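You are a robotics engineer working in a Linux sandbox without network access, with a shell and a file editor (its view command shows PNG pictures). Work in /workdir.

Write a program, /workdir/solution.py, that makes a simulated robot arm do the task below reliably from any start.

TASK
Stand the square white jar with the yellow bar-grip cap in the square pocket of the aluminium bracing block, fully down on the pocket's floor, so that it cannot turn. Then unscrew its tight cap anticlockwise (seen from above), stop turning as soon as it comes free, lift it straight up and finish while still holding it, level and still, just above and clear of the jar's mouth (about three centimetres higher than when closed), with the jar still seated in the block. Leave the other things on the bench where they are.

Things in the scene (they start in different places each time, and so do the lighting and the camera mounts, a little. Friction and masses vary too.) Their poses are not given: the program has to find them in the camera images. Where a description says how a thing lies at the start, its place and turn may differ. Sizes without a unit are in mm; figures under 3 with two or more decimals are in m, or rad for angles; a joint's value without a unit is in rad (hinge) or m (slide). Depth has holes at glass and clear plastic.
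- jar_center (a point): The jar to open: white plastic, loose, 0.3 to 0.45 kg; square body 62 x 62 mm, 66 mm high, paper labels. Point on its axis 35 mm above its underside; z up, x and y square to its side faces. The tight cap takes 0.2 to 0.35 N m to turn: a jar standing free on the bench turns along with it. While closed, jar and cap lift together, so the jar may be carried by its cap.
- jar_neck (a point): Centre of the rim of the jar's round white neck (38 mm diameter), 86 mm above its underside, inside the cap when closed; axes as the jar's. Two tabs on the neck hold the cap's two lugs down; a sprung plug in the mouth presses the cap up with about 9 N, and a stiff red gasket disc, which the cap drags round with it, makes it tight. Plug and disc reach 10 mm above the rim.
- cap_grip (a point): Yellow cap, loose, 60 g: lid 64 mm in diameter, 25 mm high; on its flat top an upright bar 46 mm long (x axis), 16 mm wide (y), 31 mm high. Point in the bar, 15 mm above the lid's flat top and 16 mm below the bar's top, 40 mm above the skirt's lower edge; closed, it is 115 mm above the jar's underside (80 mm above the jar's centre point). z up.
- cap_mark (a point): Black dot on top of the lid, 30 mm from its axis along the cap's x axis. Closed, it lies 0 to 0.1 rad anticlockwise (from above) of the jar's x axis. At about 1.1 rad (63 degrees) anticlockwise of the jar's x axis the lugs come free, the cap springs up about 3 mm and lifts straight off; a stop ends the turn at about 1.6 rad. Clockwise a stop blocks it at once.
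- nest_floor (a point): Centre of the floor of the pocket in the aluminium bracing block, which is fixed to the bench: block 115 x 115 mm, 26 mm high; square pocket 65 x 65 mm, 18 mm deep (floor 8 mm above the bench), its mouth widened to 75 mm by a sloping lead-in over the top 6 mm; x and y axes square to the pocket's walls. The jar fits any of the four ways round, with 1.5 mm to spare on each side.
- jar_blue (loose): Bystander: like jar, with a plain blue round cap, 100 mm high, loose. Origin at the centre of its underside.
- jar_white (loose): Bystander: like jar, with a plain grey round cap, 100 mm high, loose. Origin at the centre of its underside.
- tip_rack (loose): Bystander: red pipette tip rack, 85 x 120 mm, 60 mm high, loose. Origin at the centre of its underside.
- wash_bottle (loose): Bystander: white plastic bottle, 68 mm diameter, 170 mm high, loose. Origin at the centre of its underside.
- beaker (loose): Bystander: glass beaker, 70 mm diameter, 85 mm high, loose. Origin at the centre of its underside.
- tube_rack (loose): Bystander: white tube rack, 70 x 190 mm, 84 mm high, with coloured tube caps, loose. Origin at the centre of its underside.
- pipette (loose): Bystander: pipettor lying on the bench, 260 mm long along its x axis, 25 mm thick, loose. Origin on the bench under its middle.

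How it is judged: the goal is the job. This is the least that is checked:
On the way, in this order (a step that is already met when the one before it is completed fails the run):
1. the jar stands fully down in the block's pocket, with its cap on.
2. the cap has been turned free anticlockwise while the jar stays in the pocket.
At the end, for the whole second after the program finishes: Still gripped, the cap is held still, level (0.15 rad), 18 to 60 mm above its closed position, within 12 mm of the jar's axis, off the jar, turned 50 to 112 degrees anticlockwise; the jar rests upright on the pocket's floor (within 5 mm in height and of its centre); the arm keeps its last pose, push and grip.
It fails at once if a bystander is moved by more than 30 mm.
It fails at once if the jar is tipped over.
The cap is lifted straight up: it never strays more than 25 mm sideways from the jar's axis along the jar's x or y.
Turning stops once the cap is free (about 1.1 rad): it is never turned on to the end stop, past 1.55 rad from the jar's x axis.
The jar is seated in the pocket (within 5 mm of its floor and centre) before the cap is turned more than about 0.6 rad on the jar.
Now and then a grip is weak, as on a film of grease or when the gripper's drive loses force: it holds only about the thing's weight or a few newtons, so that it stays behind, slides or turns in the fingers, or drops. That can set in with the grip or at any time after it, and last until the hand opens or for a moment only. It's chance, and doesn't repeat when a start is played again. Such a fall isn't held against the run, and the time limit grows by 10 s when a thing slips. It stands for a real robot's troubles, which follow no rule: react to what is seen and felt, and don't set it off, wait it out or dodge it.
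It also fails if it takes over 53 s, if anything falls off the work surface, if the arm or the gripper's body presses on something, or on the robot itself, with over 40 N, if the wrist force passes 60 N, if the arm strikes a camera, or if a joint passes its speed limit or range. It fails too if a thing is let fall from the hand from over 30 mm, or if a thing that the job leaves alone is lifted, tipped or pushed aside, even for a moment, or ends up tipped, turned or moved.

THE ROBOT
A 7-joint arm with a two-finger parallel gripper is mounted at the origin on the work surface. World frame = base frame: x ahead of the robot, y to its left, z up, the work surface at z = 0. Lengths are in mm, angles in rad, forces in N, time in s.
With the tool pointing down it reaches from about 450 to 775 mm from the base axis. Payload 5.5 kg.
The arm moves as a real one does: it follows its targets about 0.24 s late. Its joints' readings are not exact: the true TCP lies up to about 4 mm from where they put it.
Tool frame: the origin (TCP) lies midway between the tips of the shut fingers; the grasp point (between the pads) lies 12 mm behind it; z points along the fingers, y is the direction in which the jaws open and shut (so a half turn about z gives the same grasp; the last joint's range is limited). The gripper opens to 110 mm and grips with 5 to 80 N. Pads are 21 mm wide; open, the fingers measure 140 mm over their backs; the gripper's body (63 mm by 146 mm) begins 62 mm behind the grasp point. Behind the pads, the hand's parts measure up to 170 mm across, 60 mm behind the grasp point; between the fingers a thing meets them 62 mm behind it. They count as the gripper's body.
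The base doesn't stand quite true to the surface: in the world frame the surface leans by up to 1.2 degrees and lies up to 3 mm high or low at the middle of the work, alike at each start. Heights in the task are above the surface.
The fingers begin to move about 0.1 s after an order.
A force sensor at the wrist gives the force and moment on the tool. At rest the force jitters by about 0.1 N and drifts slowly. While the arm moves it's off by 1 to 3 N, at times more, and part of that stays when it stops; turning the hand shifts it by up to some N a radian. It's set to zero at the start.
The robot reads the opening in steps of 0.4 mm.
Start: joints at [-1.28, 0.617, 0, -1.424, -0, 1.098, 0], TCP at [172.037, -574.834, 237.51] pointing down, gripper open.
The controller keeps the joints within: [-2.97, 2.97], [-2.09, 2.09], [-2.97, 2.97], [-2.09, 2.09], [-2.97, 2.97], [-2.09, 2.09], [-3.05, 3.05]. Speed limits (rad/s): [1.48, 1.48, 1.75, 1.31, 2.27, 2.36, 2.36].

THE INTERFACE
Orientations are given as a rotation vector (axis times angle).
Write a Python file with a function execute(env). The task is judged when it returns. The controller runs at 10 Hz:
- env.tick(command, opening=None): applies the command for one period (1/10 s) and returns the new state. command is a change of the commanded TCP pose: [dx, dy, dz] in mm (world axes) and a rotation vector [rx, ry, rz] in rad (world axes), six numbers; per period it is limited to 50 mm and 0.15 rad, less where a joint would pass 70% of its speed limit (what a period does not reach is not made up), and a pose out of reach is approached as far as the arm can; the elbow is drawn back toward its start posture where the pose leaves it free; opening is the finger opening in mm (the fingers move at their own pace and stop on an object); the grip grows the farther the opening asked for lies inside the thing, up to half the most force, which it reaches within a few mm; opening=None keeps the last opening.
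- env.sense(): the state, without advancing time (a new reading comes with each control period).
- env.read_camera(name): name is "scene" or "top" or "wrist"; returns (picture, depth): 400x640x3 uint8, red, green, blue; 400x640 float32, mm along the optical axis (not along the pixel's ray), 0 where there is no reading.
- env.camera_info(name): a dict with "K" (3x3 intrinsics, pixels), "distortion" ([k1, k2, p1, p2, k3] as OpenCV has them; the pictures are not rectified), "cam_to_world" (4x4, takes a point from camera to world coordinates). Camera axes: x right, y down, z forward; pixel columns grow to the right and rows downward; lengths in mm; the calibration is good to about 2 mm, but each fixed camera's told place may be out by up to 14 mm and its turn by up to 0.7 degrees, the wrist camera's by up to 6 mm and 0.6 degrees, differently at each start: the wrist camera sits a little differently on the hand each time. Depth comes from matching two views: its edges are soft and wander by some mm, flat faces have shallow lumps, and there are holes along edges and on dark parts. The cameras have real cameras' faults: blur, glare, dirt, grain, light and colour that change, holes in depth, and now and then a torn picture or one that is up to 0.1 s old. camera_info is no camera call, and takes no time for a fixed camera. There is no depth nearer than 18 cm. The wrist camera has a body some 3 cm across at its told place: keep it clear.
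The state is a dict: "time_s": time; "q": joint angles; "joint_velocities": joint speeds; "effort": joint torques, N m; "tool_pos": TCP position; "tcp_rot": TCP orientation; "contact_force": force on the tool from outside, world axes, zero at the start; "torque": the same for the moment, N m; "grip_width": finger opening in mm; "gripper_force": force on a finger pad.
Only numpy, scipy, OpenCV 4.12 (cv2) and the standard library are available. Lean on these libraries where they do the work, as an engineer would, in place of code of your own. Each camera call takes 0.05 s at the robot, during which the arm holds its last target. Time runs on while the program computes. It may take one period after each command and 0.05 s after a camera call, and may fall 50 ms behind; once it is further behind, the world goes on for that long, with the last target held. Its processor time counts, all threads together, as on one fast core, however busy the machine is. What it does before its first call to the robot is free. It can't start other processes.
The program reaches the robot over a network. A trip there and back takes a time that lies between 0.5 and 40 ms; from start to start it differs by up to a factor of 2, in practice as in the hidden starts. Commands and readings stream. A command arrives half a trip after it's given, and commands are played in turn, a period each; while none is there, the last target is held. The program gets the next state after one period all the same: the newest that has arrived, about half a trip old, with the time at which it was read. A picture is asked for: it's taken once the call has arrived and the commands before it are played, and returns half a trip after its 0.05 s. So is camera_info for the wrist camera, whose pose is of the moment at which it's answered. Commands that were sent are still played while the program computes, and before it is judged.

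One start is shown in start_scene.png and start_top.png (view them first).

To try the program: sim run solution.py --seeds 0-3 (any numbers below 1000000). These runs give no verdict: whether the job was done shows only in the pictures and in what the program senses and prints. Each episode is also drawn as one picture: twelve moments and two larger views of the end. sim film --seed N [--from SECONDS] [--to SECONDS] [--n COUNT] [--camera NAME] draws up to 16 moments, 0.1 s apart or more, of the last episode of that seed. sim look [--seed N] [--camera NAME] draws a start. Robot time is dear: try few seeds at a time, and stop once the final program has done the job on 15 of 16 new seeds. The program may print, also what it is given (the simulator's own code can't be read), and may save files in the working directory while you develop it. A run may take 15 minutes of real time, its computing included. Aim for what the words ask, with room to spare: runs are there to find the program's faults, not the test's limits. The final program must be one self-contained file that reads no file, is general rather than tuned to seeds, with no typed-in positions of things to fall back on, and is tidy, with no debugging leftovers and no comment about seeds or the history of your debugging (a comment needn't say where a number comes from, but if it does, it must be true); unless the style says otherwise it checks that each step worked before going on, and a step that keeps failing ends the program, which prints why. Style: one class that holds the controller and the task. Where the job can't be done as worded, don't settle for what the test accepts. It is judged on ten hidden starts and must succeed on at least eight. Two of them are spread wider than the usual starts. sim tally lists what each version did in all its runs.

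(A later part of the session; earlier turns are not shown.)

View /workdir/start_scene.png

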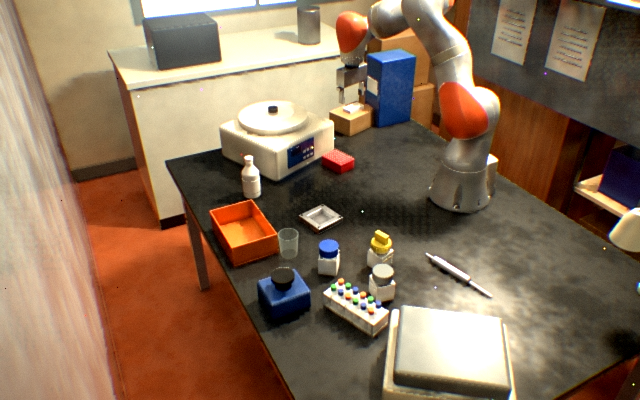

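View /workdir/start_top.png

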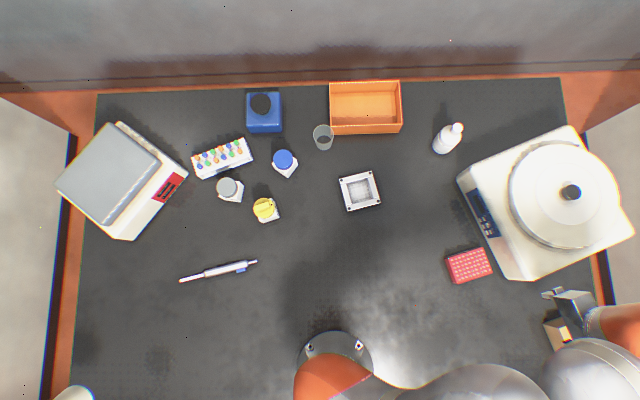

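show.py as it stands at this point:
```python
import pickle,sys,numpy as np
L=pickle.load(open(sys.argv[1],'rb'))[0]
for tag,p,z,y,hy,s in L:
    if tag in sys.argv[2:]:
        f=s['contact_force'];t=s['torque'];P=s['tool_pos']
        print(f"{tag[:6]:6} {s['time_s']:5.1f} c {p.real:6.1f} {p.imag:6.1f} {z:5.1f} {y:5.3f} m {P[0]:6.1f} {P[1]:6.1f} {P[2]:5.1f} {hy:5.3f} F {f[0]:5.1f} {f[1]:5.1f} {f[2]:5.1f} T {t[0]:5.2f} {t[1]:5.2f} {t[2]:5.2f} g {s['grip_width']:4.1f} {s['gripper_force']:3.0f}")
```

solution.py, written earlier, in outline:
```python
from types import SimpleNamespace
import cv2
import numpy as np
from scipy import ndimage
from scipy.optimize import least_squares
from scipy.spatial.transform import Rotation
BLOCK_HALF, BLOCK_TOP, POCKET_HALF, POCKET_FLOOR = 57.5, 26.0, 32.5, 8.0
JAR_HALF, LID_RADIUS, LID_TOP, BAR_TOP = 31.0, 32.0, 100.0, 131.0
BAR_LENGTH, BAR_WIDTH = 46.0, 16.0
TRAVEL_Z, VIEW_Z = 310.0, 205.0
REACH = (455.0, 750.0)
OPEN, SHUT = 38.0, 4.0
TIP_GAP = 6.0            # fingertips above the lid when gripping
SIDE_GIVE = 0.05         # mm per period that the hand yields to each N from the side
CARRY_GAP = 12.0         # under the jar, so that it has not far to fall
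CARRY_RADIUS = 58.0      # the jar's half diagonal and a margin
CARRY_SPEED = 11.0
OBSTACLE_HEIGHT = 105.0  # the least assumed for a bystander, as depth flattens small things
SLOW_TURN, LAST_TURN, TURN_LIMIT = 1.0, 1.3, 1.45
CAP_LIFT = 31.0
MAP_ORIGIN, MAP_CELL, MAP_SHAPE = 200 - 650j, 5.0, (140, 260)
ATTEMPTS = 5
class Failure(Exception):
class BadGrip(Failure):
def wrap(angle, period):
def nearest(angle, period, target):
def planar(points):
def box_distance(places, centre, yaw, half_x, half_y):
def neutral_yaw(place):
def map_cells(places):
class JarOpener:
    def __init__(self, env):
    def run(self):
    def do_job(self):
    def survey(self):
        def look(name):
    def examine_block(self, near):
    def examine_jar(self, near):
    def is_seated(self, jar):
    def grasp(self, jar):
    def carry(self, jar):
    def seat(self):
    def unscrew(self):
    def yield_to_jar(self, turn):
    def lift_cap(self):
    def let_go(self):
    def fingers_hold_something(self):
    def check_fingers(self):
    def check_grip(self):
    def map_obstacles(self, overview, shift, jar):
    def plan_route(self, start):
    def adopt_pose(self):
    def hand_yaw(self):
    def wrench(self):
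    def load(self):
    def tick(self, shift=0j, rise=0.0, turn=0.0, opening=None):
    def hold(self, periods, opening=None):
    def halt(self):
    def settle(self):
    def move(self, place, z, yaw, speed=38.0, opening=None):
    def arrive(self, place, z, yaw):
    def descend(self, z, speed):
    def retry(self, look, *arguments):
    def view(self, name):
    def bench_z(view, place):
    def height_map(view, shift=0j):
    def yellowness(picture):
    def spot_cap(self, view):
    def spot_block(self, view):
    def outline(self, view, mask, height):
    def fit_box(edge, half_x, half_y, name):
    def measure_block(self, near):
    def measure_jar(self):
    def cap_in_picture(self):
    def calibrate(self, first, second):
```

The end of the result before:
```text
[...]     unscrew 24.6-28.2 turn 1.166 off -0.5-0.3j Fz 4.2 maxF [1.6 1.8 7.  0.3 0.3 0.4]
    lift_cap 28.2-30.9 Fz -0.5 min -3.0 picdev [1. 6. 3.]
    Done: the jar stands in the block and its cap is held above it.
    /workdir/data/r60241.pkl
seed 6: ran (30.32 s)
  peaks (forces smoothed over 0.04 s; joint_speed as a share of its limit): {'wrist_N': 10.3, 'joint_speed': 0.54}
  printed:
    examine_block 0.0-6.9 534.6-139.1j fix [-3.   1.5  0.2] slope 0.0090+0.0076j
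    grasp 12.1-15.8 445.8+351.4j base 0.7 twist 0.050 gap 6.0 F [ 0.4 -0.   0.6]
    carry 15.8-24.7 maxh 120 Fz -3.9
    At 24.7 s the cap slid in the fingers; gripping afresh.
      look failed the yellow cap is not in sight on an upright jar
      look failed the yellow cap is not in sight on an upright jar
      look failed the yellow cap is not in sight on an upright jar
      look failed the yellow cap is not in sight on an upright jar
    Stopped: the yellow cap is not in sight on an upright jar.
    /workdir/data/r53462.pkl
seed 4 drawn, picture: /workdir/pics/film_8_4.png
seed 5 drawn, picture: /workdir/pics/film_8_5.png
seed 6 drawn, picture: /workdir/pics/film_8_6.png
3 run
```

View /workdir/pics/film_8_6.png

```bash
cd /workdir; python3 show.py data/r53462.pkl grasp carry let_go; cat > rt.py <<'E'
import pickle,sys,cv2,numpy as np
from solution import *
o=[]
for f in sys.argv[1:]:
    L,S=pickle.load(open(f,'rb'))
    print(f,[(p[0][:2],round(p[1],1),*map(int,p[2])) for p in S['pics']])
    ob,(pl,g,h)=S['routes'][0]
    im=cv2.resize(np.dstack([np.clip(ob*1.5,0,255).astype(np.uint8)]*3),None,fx=3,fy=3,interpolation=0)
    for p,gg in zip(pl,g):
        c=(p-MAP_ORIGIN)/5*3;cv2.circle(im,(int(c.imag),int(c.real)),2,(0,255,0) if gg==0 else (255,255,0) if gg<30 else (0,0,255),-1)
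    o.append(im[::-1,::-1][:,50:700])
while len(o)%2:o.append(o[0]*0)
cv2.imwrite('m.png',np.vstack([np.hstack(o[i:i+2]) for i in range(0,len(o),2)]))
E
python3 rt.py data/r52075.pkl data/r60241.pkl data/r53462.pkl
```

View /workdir/m.png

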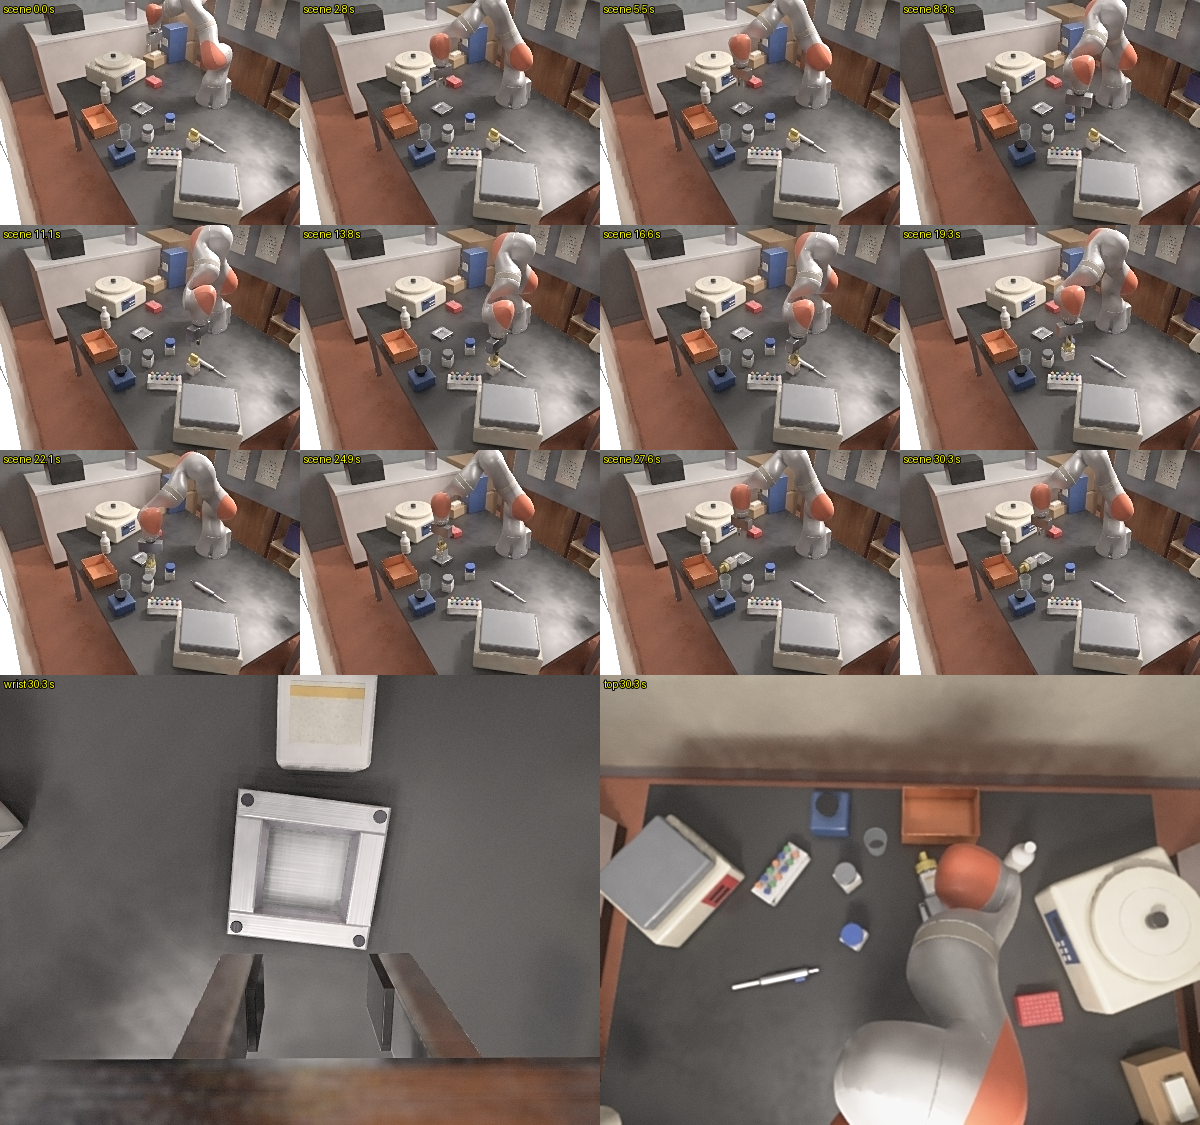

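```text
grasp   12.3 c  447.0  351.2 188.4 4.995 m  447.3  351.1 205.0 4.990 F  -0.5  -0.7   0.9 T -0.04  0.04  0.02 g 38.0   0
grasp   12.4 c  446.7  351.2 171.9 5.000 m  447.4  351.3 201.7 4.991 F   0.3  -1.1   2.2 T -0.02  0.03  0.03 g 38.0   0
grasp   12.5 c  446.4  351.3 155.3 5.005 m  447.2  351.3 192.0 4.994 F   0.4  -0.3   0.8 T -0.02  0.03  0.02 g 38.0   0
grasp   12.6 c  446.1  351.3 138.7 5.010 m  447.1  351.4 178.6 4.998 F  -0.4  -0.4   0.7 T -0.02  0.03  0.02 g 38.0   0
grasp   12.7 c  445.8  351.4 122.2 5.015 m  446.8  351.5 163.4 5.002 F  -1.2  -1.1   0.8 T -0.03  0.03  0.03 g 38.0   0
grasp   12.8 c  445.8  351.4 122.2 5.015 m  446.6  351.6 147.4 5.007 F  -0.6  -1.1  -0.2 T -0.02  0.02  0.02 g 38.0   0
grasp   12.9 c  445.8  351.4 122.2 5.015 m  446.1  351.5 134.4 5.011 F  -2.0  -0.3  -1.3 T -0.02  0.04  0.02 g 38.0   0
grasp   13.0 c  445.8  351.4 122.2 5.015 m  445.9  351.4 127.5 5.013 F  -0.5  -0.9  -0.7 T -0.02  0.03  0.02 g 38.0   0
grasp   13.1 c  445.8  351.4 122.2 5.015 m  445.8  351.4 124.4 5.014 F   0.1  -1.1  -0.6 T -0.02  0.03  0.01 g 38.0   0
grasp   13.2 c  445.8  351.4 122.2 5.015 m  445.8  351.4 123.1 5.015 F   0.0  -0.4  -0.1 T -0.02  0.03  0.03 g 38.0   0
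grasp   13.3 c  445.8  351.4 122.2 5.015 m  445.8  351.4 122.5 5.015 F  -0.4  -0.6  -0.1 T -0.02  0.03  0.02 g 38.0   0
grasp   13.4 c  445.8  351.4 122.2 5.015 m  445.8  351.4 122.3 5.015 F  -0.3  -0.7   0.2 T -0.03  0.03  0.02 g 38.0   0
grasp   13.5 c  445.8  351.4 122.2 5.015 m  445.8  351.4 122.2 5.015 F  -0.3  -0.6   0.1 T -0.03  0.03  0.02 g 38.0   0
grasp   13.6 c  445.8  351.4 122.2 5.015 m  445.8  351.4 122.2 5.015 F  -0.3  -0.5   0.2 T -0.03  0.03  0.02 g 38.0   0
grasp   13.7 c  445.8  351.4 122.2 5.015 m  445.8  351.4 122.1 5.015 F  -0.3  -0.6   0.1 T -0.03  0.04  0.02 g 38.0   0
grasp   13.8 c  445.8  351.4 122.2 5.015 m  445.8  351.4 122.2 5.015 F  -0.3  -0.5   0.1 T -0.02  0.03  0.03 g 38.0   0
grasp   13.9 c  445.8  351.4 122.2 5.015 m  445.8  351.4 122.1 5.015 F  -0.2  -0.7   0.1 T -0.03  0.03  0.03 g 38.0   0
grasp   14.0 c  445.8  351.4 122.2 5.015 m  445.8  351.4 122.1 5.015 F  -0.3  -0.7   0.0 T -0.03  0.03  0.02 g 38.0   0
grasp   14.1 c  445.8  351.4 122.2 5.015 m  445.8  351.4 122.1 5.015 F  -0.3  -0.6   0.0 T -0.03  0.04  0.02 g 38.0   0
grasp   14.2 c  445.8  351.4 121.0 5.015 m  445.8  351.4 122.1 5.015 F  -0.0  -0.1   0.3 T  0.00 -0.01  0.00 g 38.0   0
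grasp   14.3 c  445.8  351.4 119.8 5.015 m  445.8  351.4 121.9 5.015 F  -0.0  -0.1   0.2 T  0.00 -0.01 -0.00 g 38.0   0
grasp   14.4 c  445.8  351.4 118.6 5.015 m  445.8  351.4 121.2 5.015 F  -0.0  -0.2   0.5 T  0.01 -0.01 -0.01 g 38.0   0
grasp   14.5 c  445.8  351.4 117.4 5.015 m  445.8  351.4 120.2 5.015 F   0.0   0.1   0.2 T  0.00 -0.00 -0.00 g 38.0   0
grasp   14.6 c  445.8  351.4 116.2 5.015 m  445.8  351.4 119.1 5.015 F   0.1  -0.0   0.2 T  0.01 -0.00  0.00 g 38.0   0
grasp   14.7 c  445.8  351.4 115.0 5.015 m  445.8  351.4 118.0 5.015 F  -0.0  -0.2   0.3 T  0.01  0.00  0.00 g 38.0   0
grasp   14.8 c  445.8  351.4 114.2 5.015 m  445.8  351.4 116.8 5.015 F  -0.2   0.1   0.1 T  0.01 -0.01 -0.00 g 38.0   0
grasp   14.9 c  445.8  351.4 114.2 5.015 m  445.8  351.4 115.7 5.015 F  -0.1  -0.1   0.1 T  0.01 -0.00 -0.00 g 38.0   0
grasp   15.0 c  445.8  351.4 114.2 5.015 m  445.8  351.4 114.9 5.015 F  -0.2  -0.0   0.1 T  0.01  0.00 -0.01 g 38.0   0
grasp   15.1 c  445.8  351.4 114.2 5.015 m  445.8  351.4 114.5 5.015 F   0.0   0.0   0.2 T  0.01 -0.00 -0.00 g 38.0   0
grasp   15.2 c  445.8  351.4 114.2 5.015 m  445.8  351.4 114.3 5.015 F   0.0   0.1   0.1 T  0.01 -0.01 -0.00 g 38.0   0
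grasp   15.3 c  445.8  351.4 114.2 5.015 m  445.8  351.4 114.2 5.015 F  -0.0   0.2   0.2 T  0.01  0.00 -0.00 g 38.0   0
grasp   15.4 c  445.8  351.4 114.2 5.015 m  445.8  351.4 114.2 5.015 F   0.0  -0.0   0.1 T  0.01 -0.00 -0.00 g 38.0   0
grasp   15.5 c  445.8  351.4 114.2 5.015 m  445.8  351.4 114.1 5.015 F  -0.1  -0.1   0.0 T  0.00  0.00 -0.00 g 21.1   0
grasp   15.6 c  445.8  351.4 114.2 5.015 m  445.8  351.4 114.2 5.015 F   0.3   0.2   0.6 T  0.00 -0.00  0.01 g 15.8  40
grasp   15.7 c  445.8  351.4 114.2 5.015 m  445.8  351.4 114.2 5.015 F   0.3   0.1   0.7 T  0.01 -0.00  0.01 g 15.8  40
grasp   15.8 c  445.8  351.4 114.2 5.015 m  445.8  351.4 114.2 5.015 F   0.4  -0.0   0.6 T  0.01  0.01  0.01 g 15.8  40
carry   16.1 c  445.8  351.4 118.2 5.015 m  445.8  351.4 114.2 5.015 F   0.3   0.3   0.1 T  0.02  0.01  0.01 g 15.8  40
carry   16.2 c  445.8  351.4 122.2 5.015 m  445.7  351.3 114.8 5.015 F  -0.2  -0.5  -4.4 T  0.01  0.03  0.00 g 15.8  40
carry   16.3 c  445.8  351.4 126.2 5.015 m  445.7  351.3 117.1 5.015 F  -0.2  -0.7  -4.7 T  0.01 -0.00 -0.00 g 15.8  40
carry   16.4 c  445.8  351.4 126.2 5.015 m  445.7  351.3 120.4 5.015 F   0.1  -0.5  -4.0 T  0.00  0.01 -0.00 g 15.8  40
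carry   16.5 c  445.8  351.4 126.2 5.015 m  445.7  351.3 123.3 5.015 F   0.2   0.2  -3.7 T  0.00 -0.01 -0.01 g 15.8  40
carry   16.6 c  445.8  351.4 126.2 5.015 m  445.7  351.3 124.8 5.015 F   0.2  -0.0  -4.3 T  0.01 -0.00 -0.00 g 15.8  40
carry   16.7 c  445.8  351.4 126.2 5.015 m  445.7  351.3 125.5 5.015 F   0.3  -0.2  -4.3 T  0.00 -0.01  0.00 g 15.8  40
carry   16.9 c  445.8  351.4 127.2 5.015 m  445.7  351.3 125.9 5.015 F   0.1  -0.1  -4.1 T -0.00 -0.01  0.00 g 15.8  40
carry   17.0 c  448.1  350.0 127.1 5.009 m  445.7  351.3 126.2 5.015 F  -0.1  -0.2  -4.2 T  0.00 -0.00  0.00 g 15.8  40
carry   17.1 c  452.7  347.2 126.7 4.997 m  446.2  351.0 126.6 5.014 F  -0.5  -0.2  -4.0 T  0.01  0.02  0.00 g 15.8  40
carry   17.2 c  459.6  342.8 126.5 4.979 m  448.0  350.0 126.7 5.009 F  -0.7   0.4  -4.3 T  0.03  0.05 -0.00 g 15.8  40
carry   17.3 c  468.5  336.6 126.6 4.955 m  451.6  347.7 126.6 4.999 F  -1.1   0.8  -4.0 T  0.04  0.05  0.00 g 15.8  40
carry   17.4 c  477.1  330.0 126.6 4.931 m  457.3  344.0 126.5 4.984 F  -1.5   0.7  -4.3 T  0.05  0.04 -0.00 g 15.8  40
carry   17.5 c  485.4  323.0 126.6 4.907 m  469.7  335.3 126.5 4.951 F   1.1  -0.8  -4.6 T -0.04 -0.06 -0.01 g 15.8  40
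carry   17.6 c  493.3  315.6 126.6 4.883 m  475.4  331.0 126.5 4.935 F  -0.9   0.6  -4.5 T  0.04  0.03 -0.00 g 15.8  40
carry   17.7 c  501.0  307.9 126.6 4.859 m  482.0  325.5 126.5 4.916 F  -0.2   0.0  -3.8 T  0.04  0.02  0.00 g 15.8  40
carry   17.8 c  508.2  299.8 126.7 4.835 m  489.3  319.0 126.5 4.894 F  -0.5   0.4  -4.0 T  0.03 -0.00 -0.00 g 15.8  40
carry   17.9 c  515.0  291.4 126.7 4.811 m  496.8  311.7 126.5 4.871 F  -0.1  -0.5  -4.4 T  0.02 -0.01 -0.00 g 15.8  40
carry   18.1 c  521.5  282.6 126.6 4.787 m  508.6  298.7 126.5 4.833 F   0.9  -1.5  -4.3 T -0.06 -0.07 -0.00 g 15.8  40
carry   18.2 c  527.5  273.6 126.6 4.763 m  513.4  293.0 126.5 4.816 F  -0.1   0.3  -4.8 T  0.06  0.02  0.00 g 15.8  40
carry   18.3 c  533.0  264.4 127.1 4.739 m  518.7  286.0 126.5 4.797 F  -0.4   0.1  -4.8 T  0.04  0.01 -0.00 g 15.8  40
carry   18.4 c  537.4  256.3 132.6 4.715 m  524.3  277.9 126.6 4.775 F   0.1   0.3  -3.9 T  0.02 -0.01  0.00 g 15.8  40
carry   18.5 c  540.1  250.9 141.7 4.691 m  529.7  269.3 127.8 4.752 F   0.1   0.6  -4.3 T  0.00 -0.03  0.00 g 15.8  40
carry   18.7 c  542.7  245.5 150.7 4.667 m  536.8  257.0 135.6 4.713 F   0.9  -0.9  -3.3 T -0.06 -0.06 -0.01 g 15.8  40
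carry   18.8 c  545.2  240.0 159.7 4.643 m  539.1  252.5 140.6 4.696 F  -0.6   0.6  -3.5 T  0.02  0.00 -0.00 g 15.8  40
carry   18.9 c  547.5  234.4 168.7 4.619 m  541.5  247.8 147.4 4.676 F  -0.8   0.1  -4.7 T  0.02 -0.01 -0.00 g 15.8  40
carry   19.0 c  549.7  228.8 177.8 4.595 m  543.9  242.6 155.4 4.655 F  -0.2   0.1  -3.7 T  0.01 -0.00 -0.00 g 15.8  40
carry   19.1 c  551.8  223.1 186.8 4.571 m  546.2  237.3 163.9 4.632 F  -1.0   0.0  -3.6 T  0.02 -0.01 -0.01 g 15.8  40
carry   19.3 c  553.8  217.4 195.8 4.547 m  550.0  228.2 178.5 4.593 F  -0.2  -0.4  -4.3 T -0.04 -0.04 -0.01 g 15.8  40
carry   19.4 c  555.6  211.7 204.8 4.523 m  551.3  224.2 184.8 4.576 F  -0.3   0.2  -4.4 T  0.03  0.01  0.00 g 15.8  40
carry   19.5 c  557.3  205.9 213.9 4.499 m  552.9  219.6 192.1 4.557 F  -0.3   0.2  -4.3 T  0.03  0.01  0.00 g 15.8  40
carry   19.6 c  558.9  200.1 222.9 4.475 m  554.7  214.4 200.3 4.535 F   0.4  -0.3  -3.2 T  0.02 -0.01 -0.00 g 15.8  40
carry   19.7 c  560.5  194.2 231.9 4.451 m  556.4  208.9 209.0 4.512 F  -0.1   0.5  -3.1 T  0.02 -0.00  0.00 g 15.8  40
carry   19.8 c  562.7  184.4 234.0 4.427 m  559.1  199.5 223.6 4.473 F   0.7  -0.1  -3.8 T -0.03 -0.03  0.00 g 15.8  40
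carry   19.9 c  564.8  173.8 234.0 4.403 m  560.3  194.7 228.5 4.456 F  -0.2   1.1  -4.0 T  0.08  0.01 -0.00 g 15.8  40
carry   20.0 c  566.5  163.1 234.0 4.379 m  561.9  187.5 231.4 4.437 F  -0.2   1.3  -2.6 T  0.06  0.00 -0.00 g 15.8  40
carry   20.1 c  567.9  152.3 234.3 4.355 m  563.8  178.4 232.8 4.415 F   0.5   0.6  -3.1 T  0.04 -0.01 -0.01 g 15.8  40
carry   20.2 c  569.1  141.5 234.3 4.331 m  565.5  168.4 233.5 4.392 F   0.1   0.3  -3.6 T  0.03 -0.01 -0.01 g 15.8  40
carry   20.4 c  569.9  130.7 234.2 4.307 m  567.9  151.1 234.0 4.353 F   0.5  -0.5  -4.0 T -0.07 -0.02 -0.00 g 15.8  40
carry   20.5 c  570.5  119.9 234.1 4.283 m  568.7  143.7 234.0 4.336 F  -0.6   1.2  -4.0 T  0.06 -0.00  0.01 g 15.8  40
carry   20.6 c  570.8  112.3 228.0 4.259 m  569.5  134.9 234.0 4.317 F  -1.2   0.2  -3.8 T  0.03 -0.00 -0.00 g 15.8  40
carry   20.7 c  570.9  106.3 219.0 4.235 m  570.1  125.7 232.8 4.295 F  -0.3  -0.0  -2.8 T -0.01 -0.00 -0.00 g 15.8  40
carry   20.8 c  570.9  100.3 209.9 4.211 m  570.6  117.5 228.6 4.272 F  -0.6  -1.1  -3.1 T -0.01 -0.02 -0.00 g 15.8  40
carry   21.0 c  570.9   94.3 200.9 4.187 m  570.8  106.2 217.0 4.233 F  -1.0  -0.1  -4.6 T -0.04  0.01  0.00 g 15.8  40
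carry   21.1 c  570.8   88.3 191.8 4.163 m  570.9  101.7 211.2 4.216 F   0.5   0.2  -2.7 T  0.04 -0.01 -0.00 g 15.8  40
carry   21.2 c  570.6   82.3 182.8 4.139 m  570.9   96.8 204.1 4.197 F  -0.3   0.1  -4.2 T  0.03 -0.01 -0.00 g 15.8  40
carry   21.3 c  570.3   76.3 173.7 4.115 m  570.8   91.3 195.9 4.175 F  -0.1   1.1  -4.8 T  0.02 -0.01 -0.00 g 15.8  40
carry   21.4 c  570.0   70.3 164.7 4.091 m  570.7   85.5 187.3 4.152 F   0.8   1.1  -3.7 T  0.02 -0.01 -0.00 g 15.8  40
carry   21.6 c  569.6   64.3 155.6 4.067 m  570.2   75.7 172.6 4.113 F  -0.5  -1.0  -4.7 T -0.03  0.01 -0.01 g 15.8  40
carry   21.7 c  569.2   58.4 146.6 4.043 m  570.1   71.6 166.4 4.096 F  -0.4   1.0  -3.8 T  0.04 -0.01  0.00 g 15.8  40
carry   21.8 c  568.7   52.4 137.5 4.019 m  569.8   66.7 159.0 4.077 F  -0.4   0.8  -2.6 T  0.04 -0.01 -0.00 g 15.8  40
carry   21.9 c  568.1   45.3 129.6 3.996 m  569.5   61.3 150.8 4.055 F  -0.4   0.1  -2.5 T  0.03 -0.01 -0.00 g 15.8  40
carry   22.0 c  567.1   36.0 125.2 3.972 m  569.0   55.3 142.3 4.032 F   0.0   1.3  -4.4 T  0.04 -0.02 -0.00 g 15.8  40
carry   22.1 c  565.7   25.2 125.1 3.948 m  567.8   43.3 130.6 3.993 F  -0.1  -1.0  -4.8 T -0.04 -0.02 -0.01 g 15.8  40
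carry   22.2 c  564.3   14.4 125.0 3.924 m  567.1   37.1 127.5 3.977 F  -0.5   1.1  -4.3 T  0.08 -0.01 -0.00 g 15.8  40
carry   22.3 c  562.6    3.7 124.9 3.900 m  566.1   29.0 126.0 3.957 F  -1.8   0.2  -4.3 T  0.06 -0.02 -0.01 g 15.8  40
carry   22.4 c  560.9   -6.4 126.0 3.876 m  564.9   19.4 125.3 3.935 F  -0.8   0.5  -4.3 T  0.03 -0.02 -0.00 g 15.8  40
carry   22.5 c  559.8  -12.4 134.9 3.852 m  563.4    9.3 125.2 3.912 F  -0.2   0.8  -4.5 T  0.00 -0.02  0.00 g 15.8  40
carry   22.7 c  558.7  -18.4 143.9 3.828 m  561.0   -5.4 130.1 3.873 F  -0.4   0.3  -4.4 T -0.07 -0.02 -0.00 g 15.8  40
carry   22.8 c  557.3  -25.5 150.6 3.804 m  560.1  -10.5 134.4 3.856 F   0.4   0.9  -5.2 T  0.04 -0.01  0.00 g 15.8  40
carry   22.9 c  555.1  -36.2 150.5 3.780 m  559.1  -16.0 140.4 3.837 F  -0.2   1.4  -4.1 T  0.05 -0.02 -0.01 g 15.8  40
carry   23.0 c  552.8  -46.8 150.4 3.756 m  557.8  -23.0 145.6 3.815 F   0.3   1.6  -3.4 T  0.07 -0.03 -0.00 g 15.8  40
carry   23.1 c  550.3  -57.3 150.3 3.732 m  556.1  -31.8 148.2 3.792 F  -0.8   0.8  -4.1 T  0.04 -0.02 -0.01 g 15.8  40
carry   23.3 c  547.7  -67.9 150.2 3.708 m  552.5  -48.1 149.8 3.753 F  -0.1  -0.2  -4.7 T -0.08  0.01 -0.01 g 15.8  40
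carry   23.4 c  545.0  -78.4 150.1 3.684 m  550.8  -55.3 150.0 3.737 F  -0.6   1.3  -4.0 T  0.07 -0.04 -0.00 g 15.8  40
carry   23.5 c  542.2  -88.9 150.0 3.660 m  548.7  -63.8 150.0 3.717 F  -0.4   0.8  -3.7 T  0.05 -0.02 -0.01 g 15.8  40
carry   23.6 c  539.3  -99.3 149.9 3.636 m  546.3  -73.3 150.0 3.695 F   0.1   0.5  -3.3 T  0.03 -0.02 -0.00 g 15.8  40
carry   23.7 c  536.3 -109.7 149.8 3.612 m  543.7  -83.4 149.9 3.672 F  -0.7  -0.1  -3.8 T  0.02 -0.02 -0.01 g 15.8  40
carry   23.9 c  533.2 -120.1 149.7 3.588 m  539.0 -100.4 149.8 3.633 F  -1.0   0.3  -3.3 T -0.08  0.01 -0.01 g 15.8  40
carry   24.0 c  530.0 -130.5 149.6 3.564 m  536.9 -107.6 149.7 3.617 F   0.5   0.6  -4.4 T  0.05 -0.04 -0.01 g 15.8  40
carry   24.1 c  526.8 -140.9 149.5 3.540 m  534.4 -116.0 149.6 3.597 F   0.2   1.0  -3.6 T  0.05 -0.03 -0.01 g 15.8  40
carry   24.2 c  523.8 -151.3 149.4 3.516 m  531.6 -125.5 149.5 3.575 F  -0.3   0.2  -4.0 T  0.03 -0.03 -0.00 g 15.8  40
carry   24.3 c  526.2 -153.1 149.4 3.492 m  528.6 -135.5 149.4 3.552 F  -0.1   0.2  -4.5 T -0.00 -0.00 -0.01 g 15.8  40
carry   24.5 c  528.6 -135.5 149.4 3.552 m  526.1 -150.4 149.3 3.504 F  -0.3  -0.9  -4.2 T -0.09 -0.01 -0.01 g 15.8  40
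carry   24.6 c  531.6 -137.3 149.4 3.552 m  526.6 -148.5 149.2 3.509 F  -0.7  -0.1  -3.7 T -0.14  0.03 -0.02 g 15.8  40
carry   24.7 c  534.6 -139.1 149.4 3.552 m  528.1 -142.7 149.2 3.529 F  -0.9   1.5  -3.9 T  0.12  0.01 -0.00 g 15.8  40
let_go  24.8 c  528.1 -142.7 149.2 3.529 m  530.4 -140.1 149.3 3.541 F  -0.1   0.7  -3.7 T  0.08 -0.04 -0.00 g 15.8  40
let_go  24.9 c  528.1 -142.7 146.2 3.529 m  531.3 -140.0 149.2 3.543 F   1.1   0.5  -3.8 T  0.06 -0.10 -0.01 g 15.8  40
let_go  25.0 c  528.1 -142.7 143.2 3.529 m  529.9 -141.3 148.6 3.537 F  -0.3   0.1  -3.5 T  0.00 -0.01 -0.01 g 15.8  40
let_go  25.1 c  528.1 -142.7 141.6 3.529 m  528.9 -142.0 146.8 3.533 F   0.2   0.6  -3.7 T  0.01 -0.01 -0.01 g 15.8  40
let_go  25.2 c  528.1 -142.7 141.6 3.529 m  528.4 -142.4 144.6 3.531 F  -0.0   0.6  -4.3 T  0.02 -0.02 -0.02 g 15.8  40
let_go  25.3 c  528.1 -142.7 141.6 3.529 m  528.2 -142.5 142.9 3.530 F  -0.2   0.4  -3.8 T  0.02 -0.02 -0.01 g 15.8  40
let_go  25.4 c  528.1 -142.7 141.6 3.529 m  528.1 -142.6 142.1 3.529 F  -0.0   0.4  -4.1 T  0.02 -0.02 -0.01 g 15.8  40
let_go  25.5 c  528.1 -142.7 140.4 3.529 m  528.0 -142.6 141.7 3.529 F   0.0   0.4  -4.1 T  0.02 -0.01 -0.01 g 15.8  40
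let_go  25.6 c  528.1 -142.7 139.2 3.529 m  528.0 -142.6 141.3 3.529 F  -0.2   0.3  -3.9 T  0.03 -0.03 -0.01 g 15.8  40
let_go  25.7 c  528.1 -142.7 138.0 3.529 m  528.0 -142.7 140.5 3.529 F  -0.1   0.4  -4.1 T  0.02 -0.02 -0.01 g 15.8  40
let_go  25.8 c  528.1 -142.7 136.8 3.529 m  528.0 -142.6 139.5 3.529 F   0.1   0.5  -3.8 T  0.02 -0.02 -0.01 g 15.8  40
let_go  25.9 c  528.1 -142.7 135.6 3.529 m  528.0 -142.7 138.4 3.529 F   0.2   0.2  -4.1 T  0.02 -0.02 -0.01 g 15.8  40
let_go  26.0 c  528.1 -142.7 134.4 3.529 m  528.5 -142.8 137.6 3.529 F   3.3   0.5   8.3 T  0.09 -0.72 -0.01 g 15.8  40
let_go  26.1 c  528.5 -142.8 137.6 3.529 m  528.7 -142.8 136.6 3.529 F   3.8   0.8   9.5 T  0.13 -0.82 -0.01 g 15.8  40
let_go  26.2 c  528.5 -142.8 137.6 3.529 m  528.8 -142.8 136.3 3.529 F   3.7   1.0   9.1 T  0.13 -0.80 -0.01 g 15.8  40
let_go  26.3 c  528.5 -142.8 137.6 3.529 m  528.4 -142.7 136.7 3.529 F  -0.4   0.6  -0.5 T  0.01 -0.01 -0.01 g 32.7   0
let_go  26.4 c  528.5 -142.8 137.6 3.529 m  528.4 -142.7 137.1 3.529 F  -0.1   0.4  -0.2 T  0.01 -0.01 -0.01 g 46.2   0
let_go  26.5 c  528.5 -142.8 137.6 3.529 m  528.5 -142.7 137.4 3.529 F  -0.1   0.3  -0.1 T  0.01 -0.02 -0.01 g 47.8   0
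let_go  26.6 c  528.5 -142.8 137.6 3.529 m  528.5 -142.7 137.5 3.529 F  -0.3   0.4  -0.2 T  0.01 -0.01 -0.01 g 48.1   0
let_go  26.7 c  528.5 -142.8 147.6 3.529 m  528.5 -142.8 137.6 3.529 F  -0.0   0.3  -0.5 T  0.01 -0.02 -0.01 g 48.1   0
let_go  26.8 c  528.5 -142.8 157.6 3.529 m  528.4 -142.7 139.6 3.529 F   0.1   0.5  -0.9 T  0.01 -0.01 -0.01 g 48.1   0
let_go  26.9 c  528.5 -142.8 167.6 3.529 m  528.5 -142.7 145.4 3.529 F  -0.0   0.1  -1.2 T  0.02 -0.01 -0.01 g 48.1   0
let_go  27.0 c  528.5 -142.8 167.6 3.529 m  528.5 -142.7 153.5 3.529 F   0.1   0.6  -0.5 T  0.01 -0.01 -0.00 g 48.1   0
data/r52075.pkl [('gr', 13.6, 54, 46, 150), ('gr', 13.6, 54, 46, 150), ('gr', 13.6, 54, 46, 150), ('ca', 14.5, 54, 46, 150), ('ca', 16.1, 54, 47, 150), ('ca', 16.7, 54, 46, 150), ('ca', 17.3, 54, 46, 150), ('ca', 17.9, 54, 46, 150), ('ca', 18.4, 54, 47, 150), ('ca', 19.0, 54, 51, 150), ('ca', 19.7, 54, 48, 151), ('se', 23.0, 56, 49, 147), ('un', 26.3, 54, 52, 147), ('un', 26.3, 54, 52, 147), ('gr', 32.3, 55, 53, 147), ('gr', 32.3, 55, 53, 148), ('gr', 32.3, 55, 53, 146), ('un', 33.7, 54, 53, 147), ('un', 35.4, 55, 53, 146), ('li', 37.5, 54, 53, 149)]
data/r60241.pkl [('gr', 13.7, 57, 39, 150), ('gr', 13.7, 57, 39, 150), ('gr', 13.7, 57, 39, 150), ('ca', 14.6, 57, 39, 150), ('ca', 15.3, 56, 39, 151), ('ca', 15.9, 57, 39, 150), ('ca', 16.5, 57, 38, 150), ('ca', 17.1, 57, 39, 150), ('ca', 17.7, 57, 40, 150), ('ca', 18.2, 56, 39, 151), ('ca', 18.8, 56, 39, 151), ('ca', 19.4, 56, 40, 151), ('ca', 20.0, 56, 40, 150), ('ca', 20.6, 56, 42, 151), ('ca', 21.3, 57, 43, 150), ('se', 24.6, 58, 45, 147), ('se', 24.6, 58, 44, 147), ('un', 27.6, 57, 39, 150), ('li', 30.9, 57, 39, 151)]
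data/r53462.pkl [('gr', 15.8, 57, 51, 151), ('gr', 15.8, 58, 50, 150), ('gr', 15.8, 58, 51, 150), ('ca', 16.7, 58, 50, 150), ('ca', 17.4, 57, 50, 150), ('ca', 17.9, 57, 51, 151), ('ca', 18.5, 57, 50, 151), ('ca', 19.1, 57, 50, 150), ('ca', 19.7, 57, 51, 151), ('ca', 20.2, 58, 51, 150), ('ca', 20.8, 58, 52, 150), ('ca', 21.4, 58, 51, 150), ('ca', 22.0, 58, 51, 150), ('ca', 22.5, 58, 51, 150), ('ca', 23.1, 58, 50, 147), ('ca', 23.7, 58, 54, 146), ('ca', 24.3, 58, 58, 150), ('ca', 24.3, 58, 58, 150)]
```

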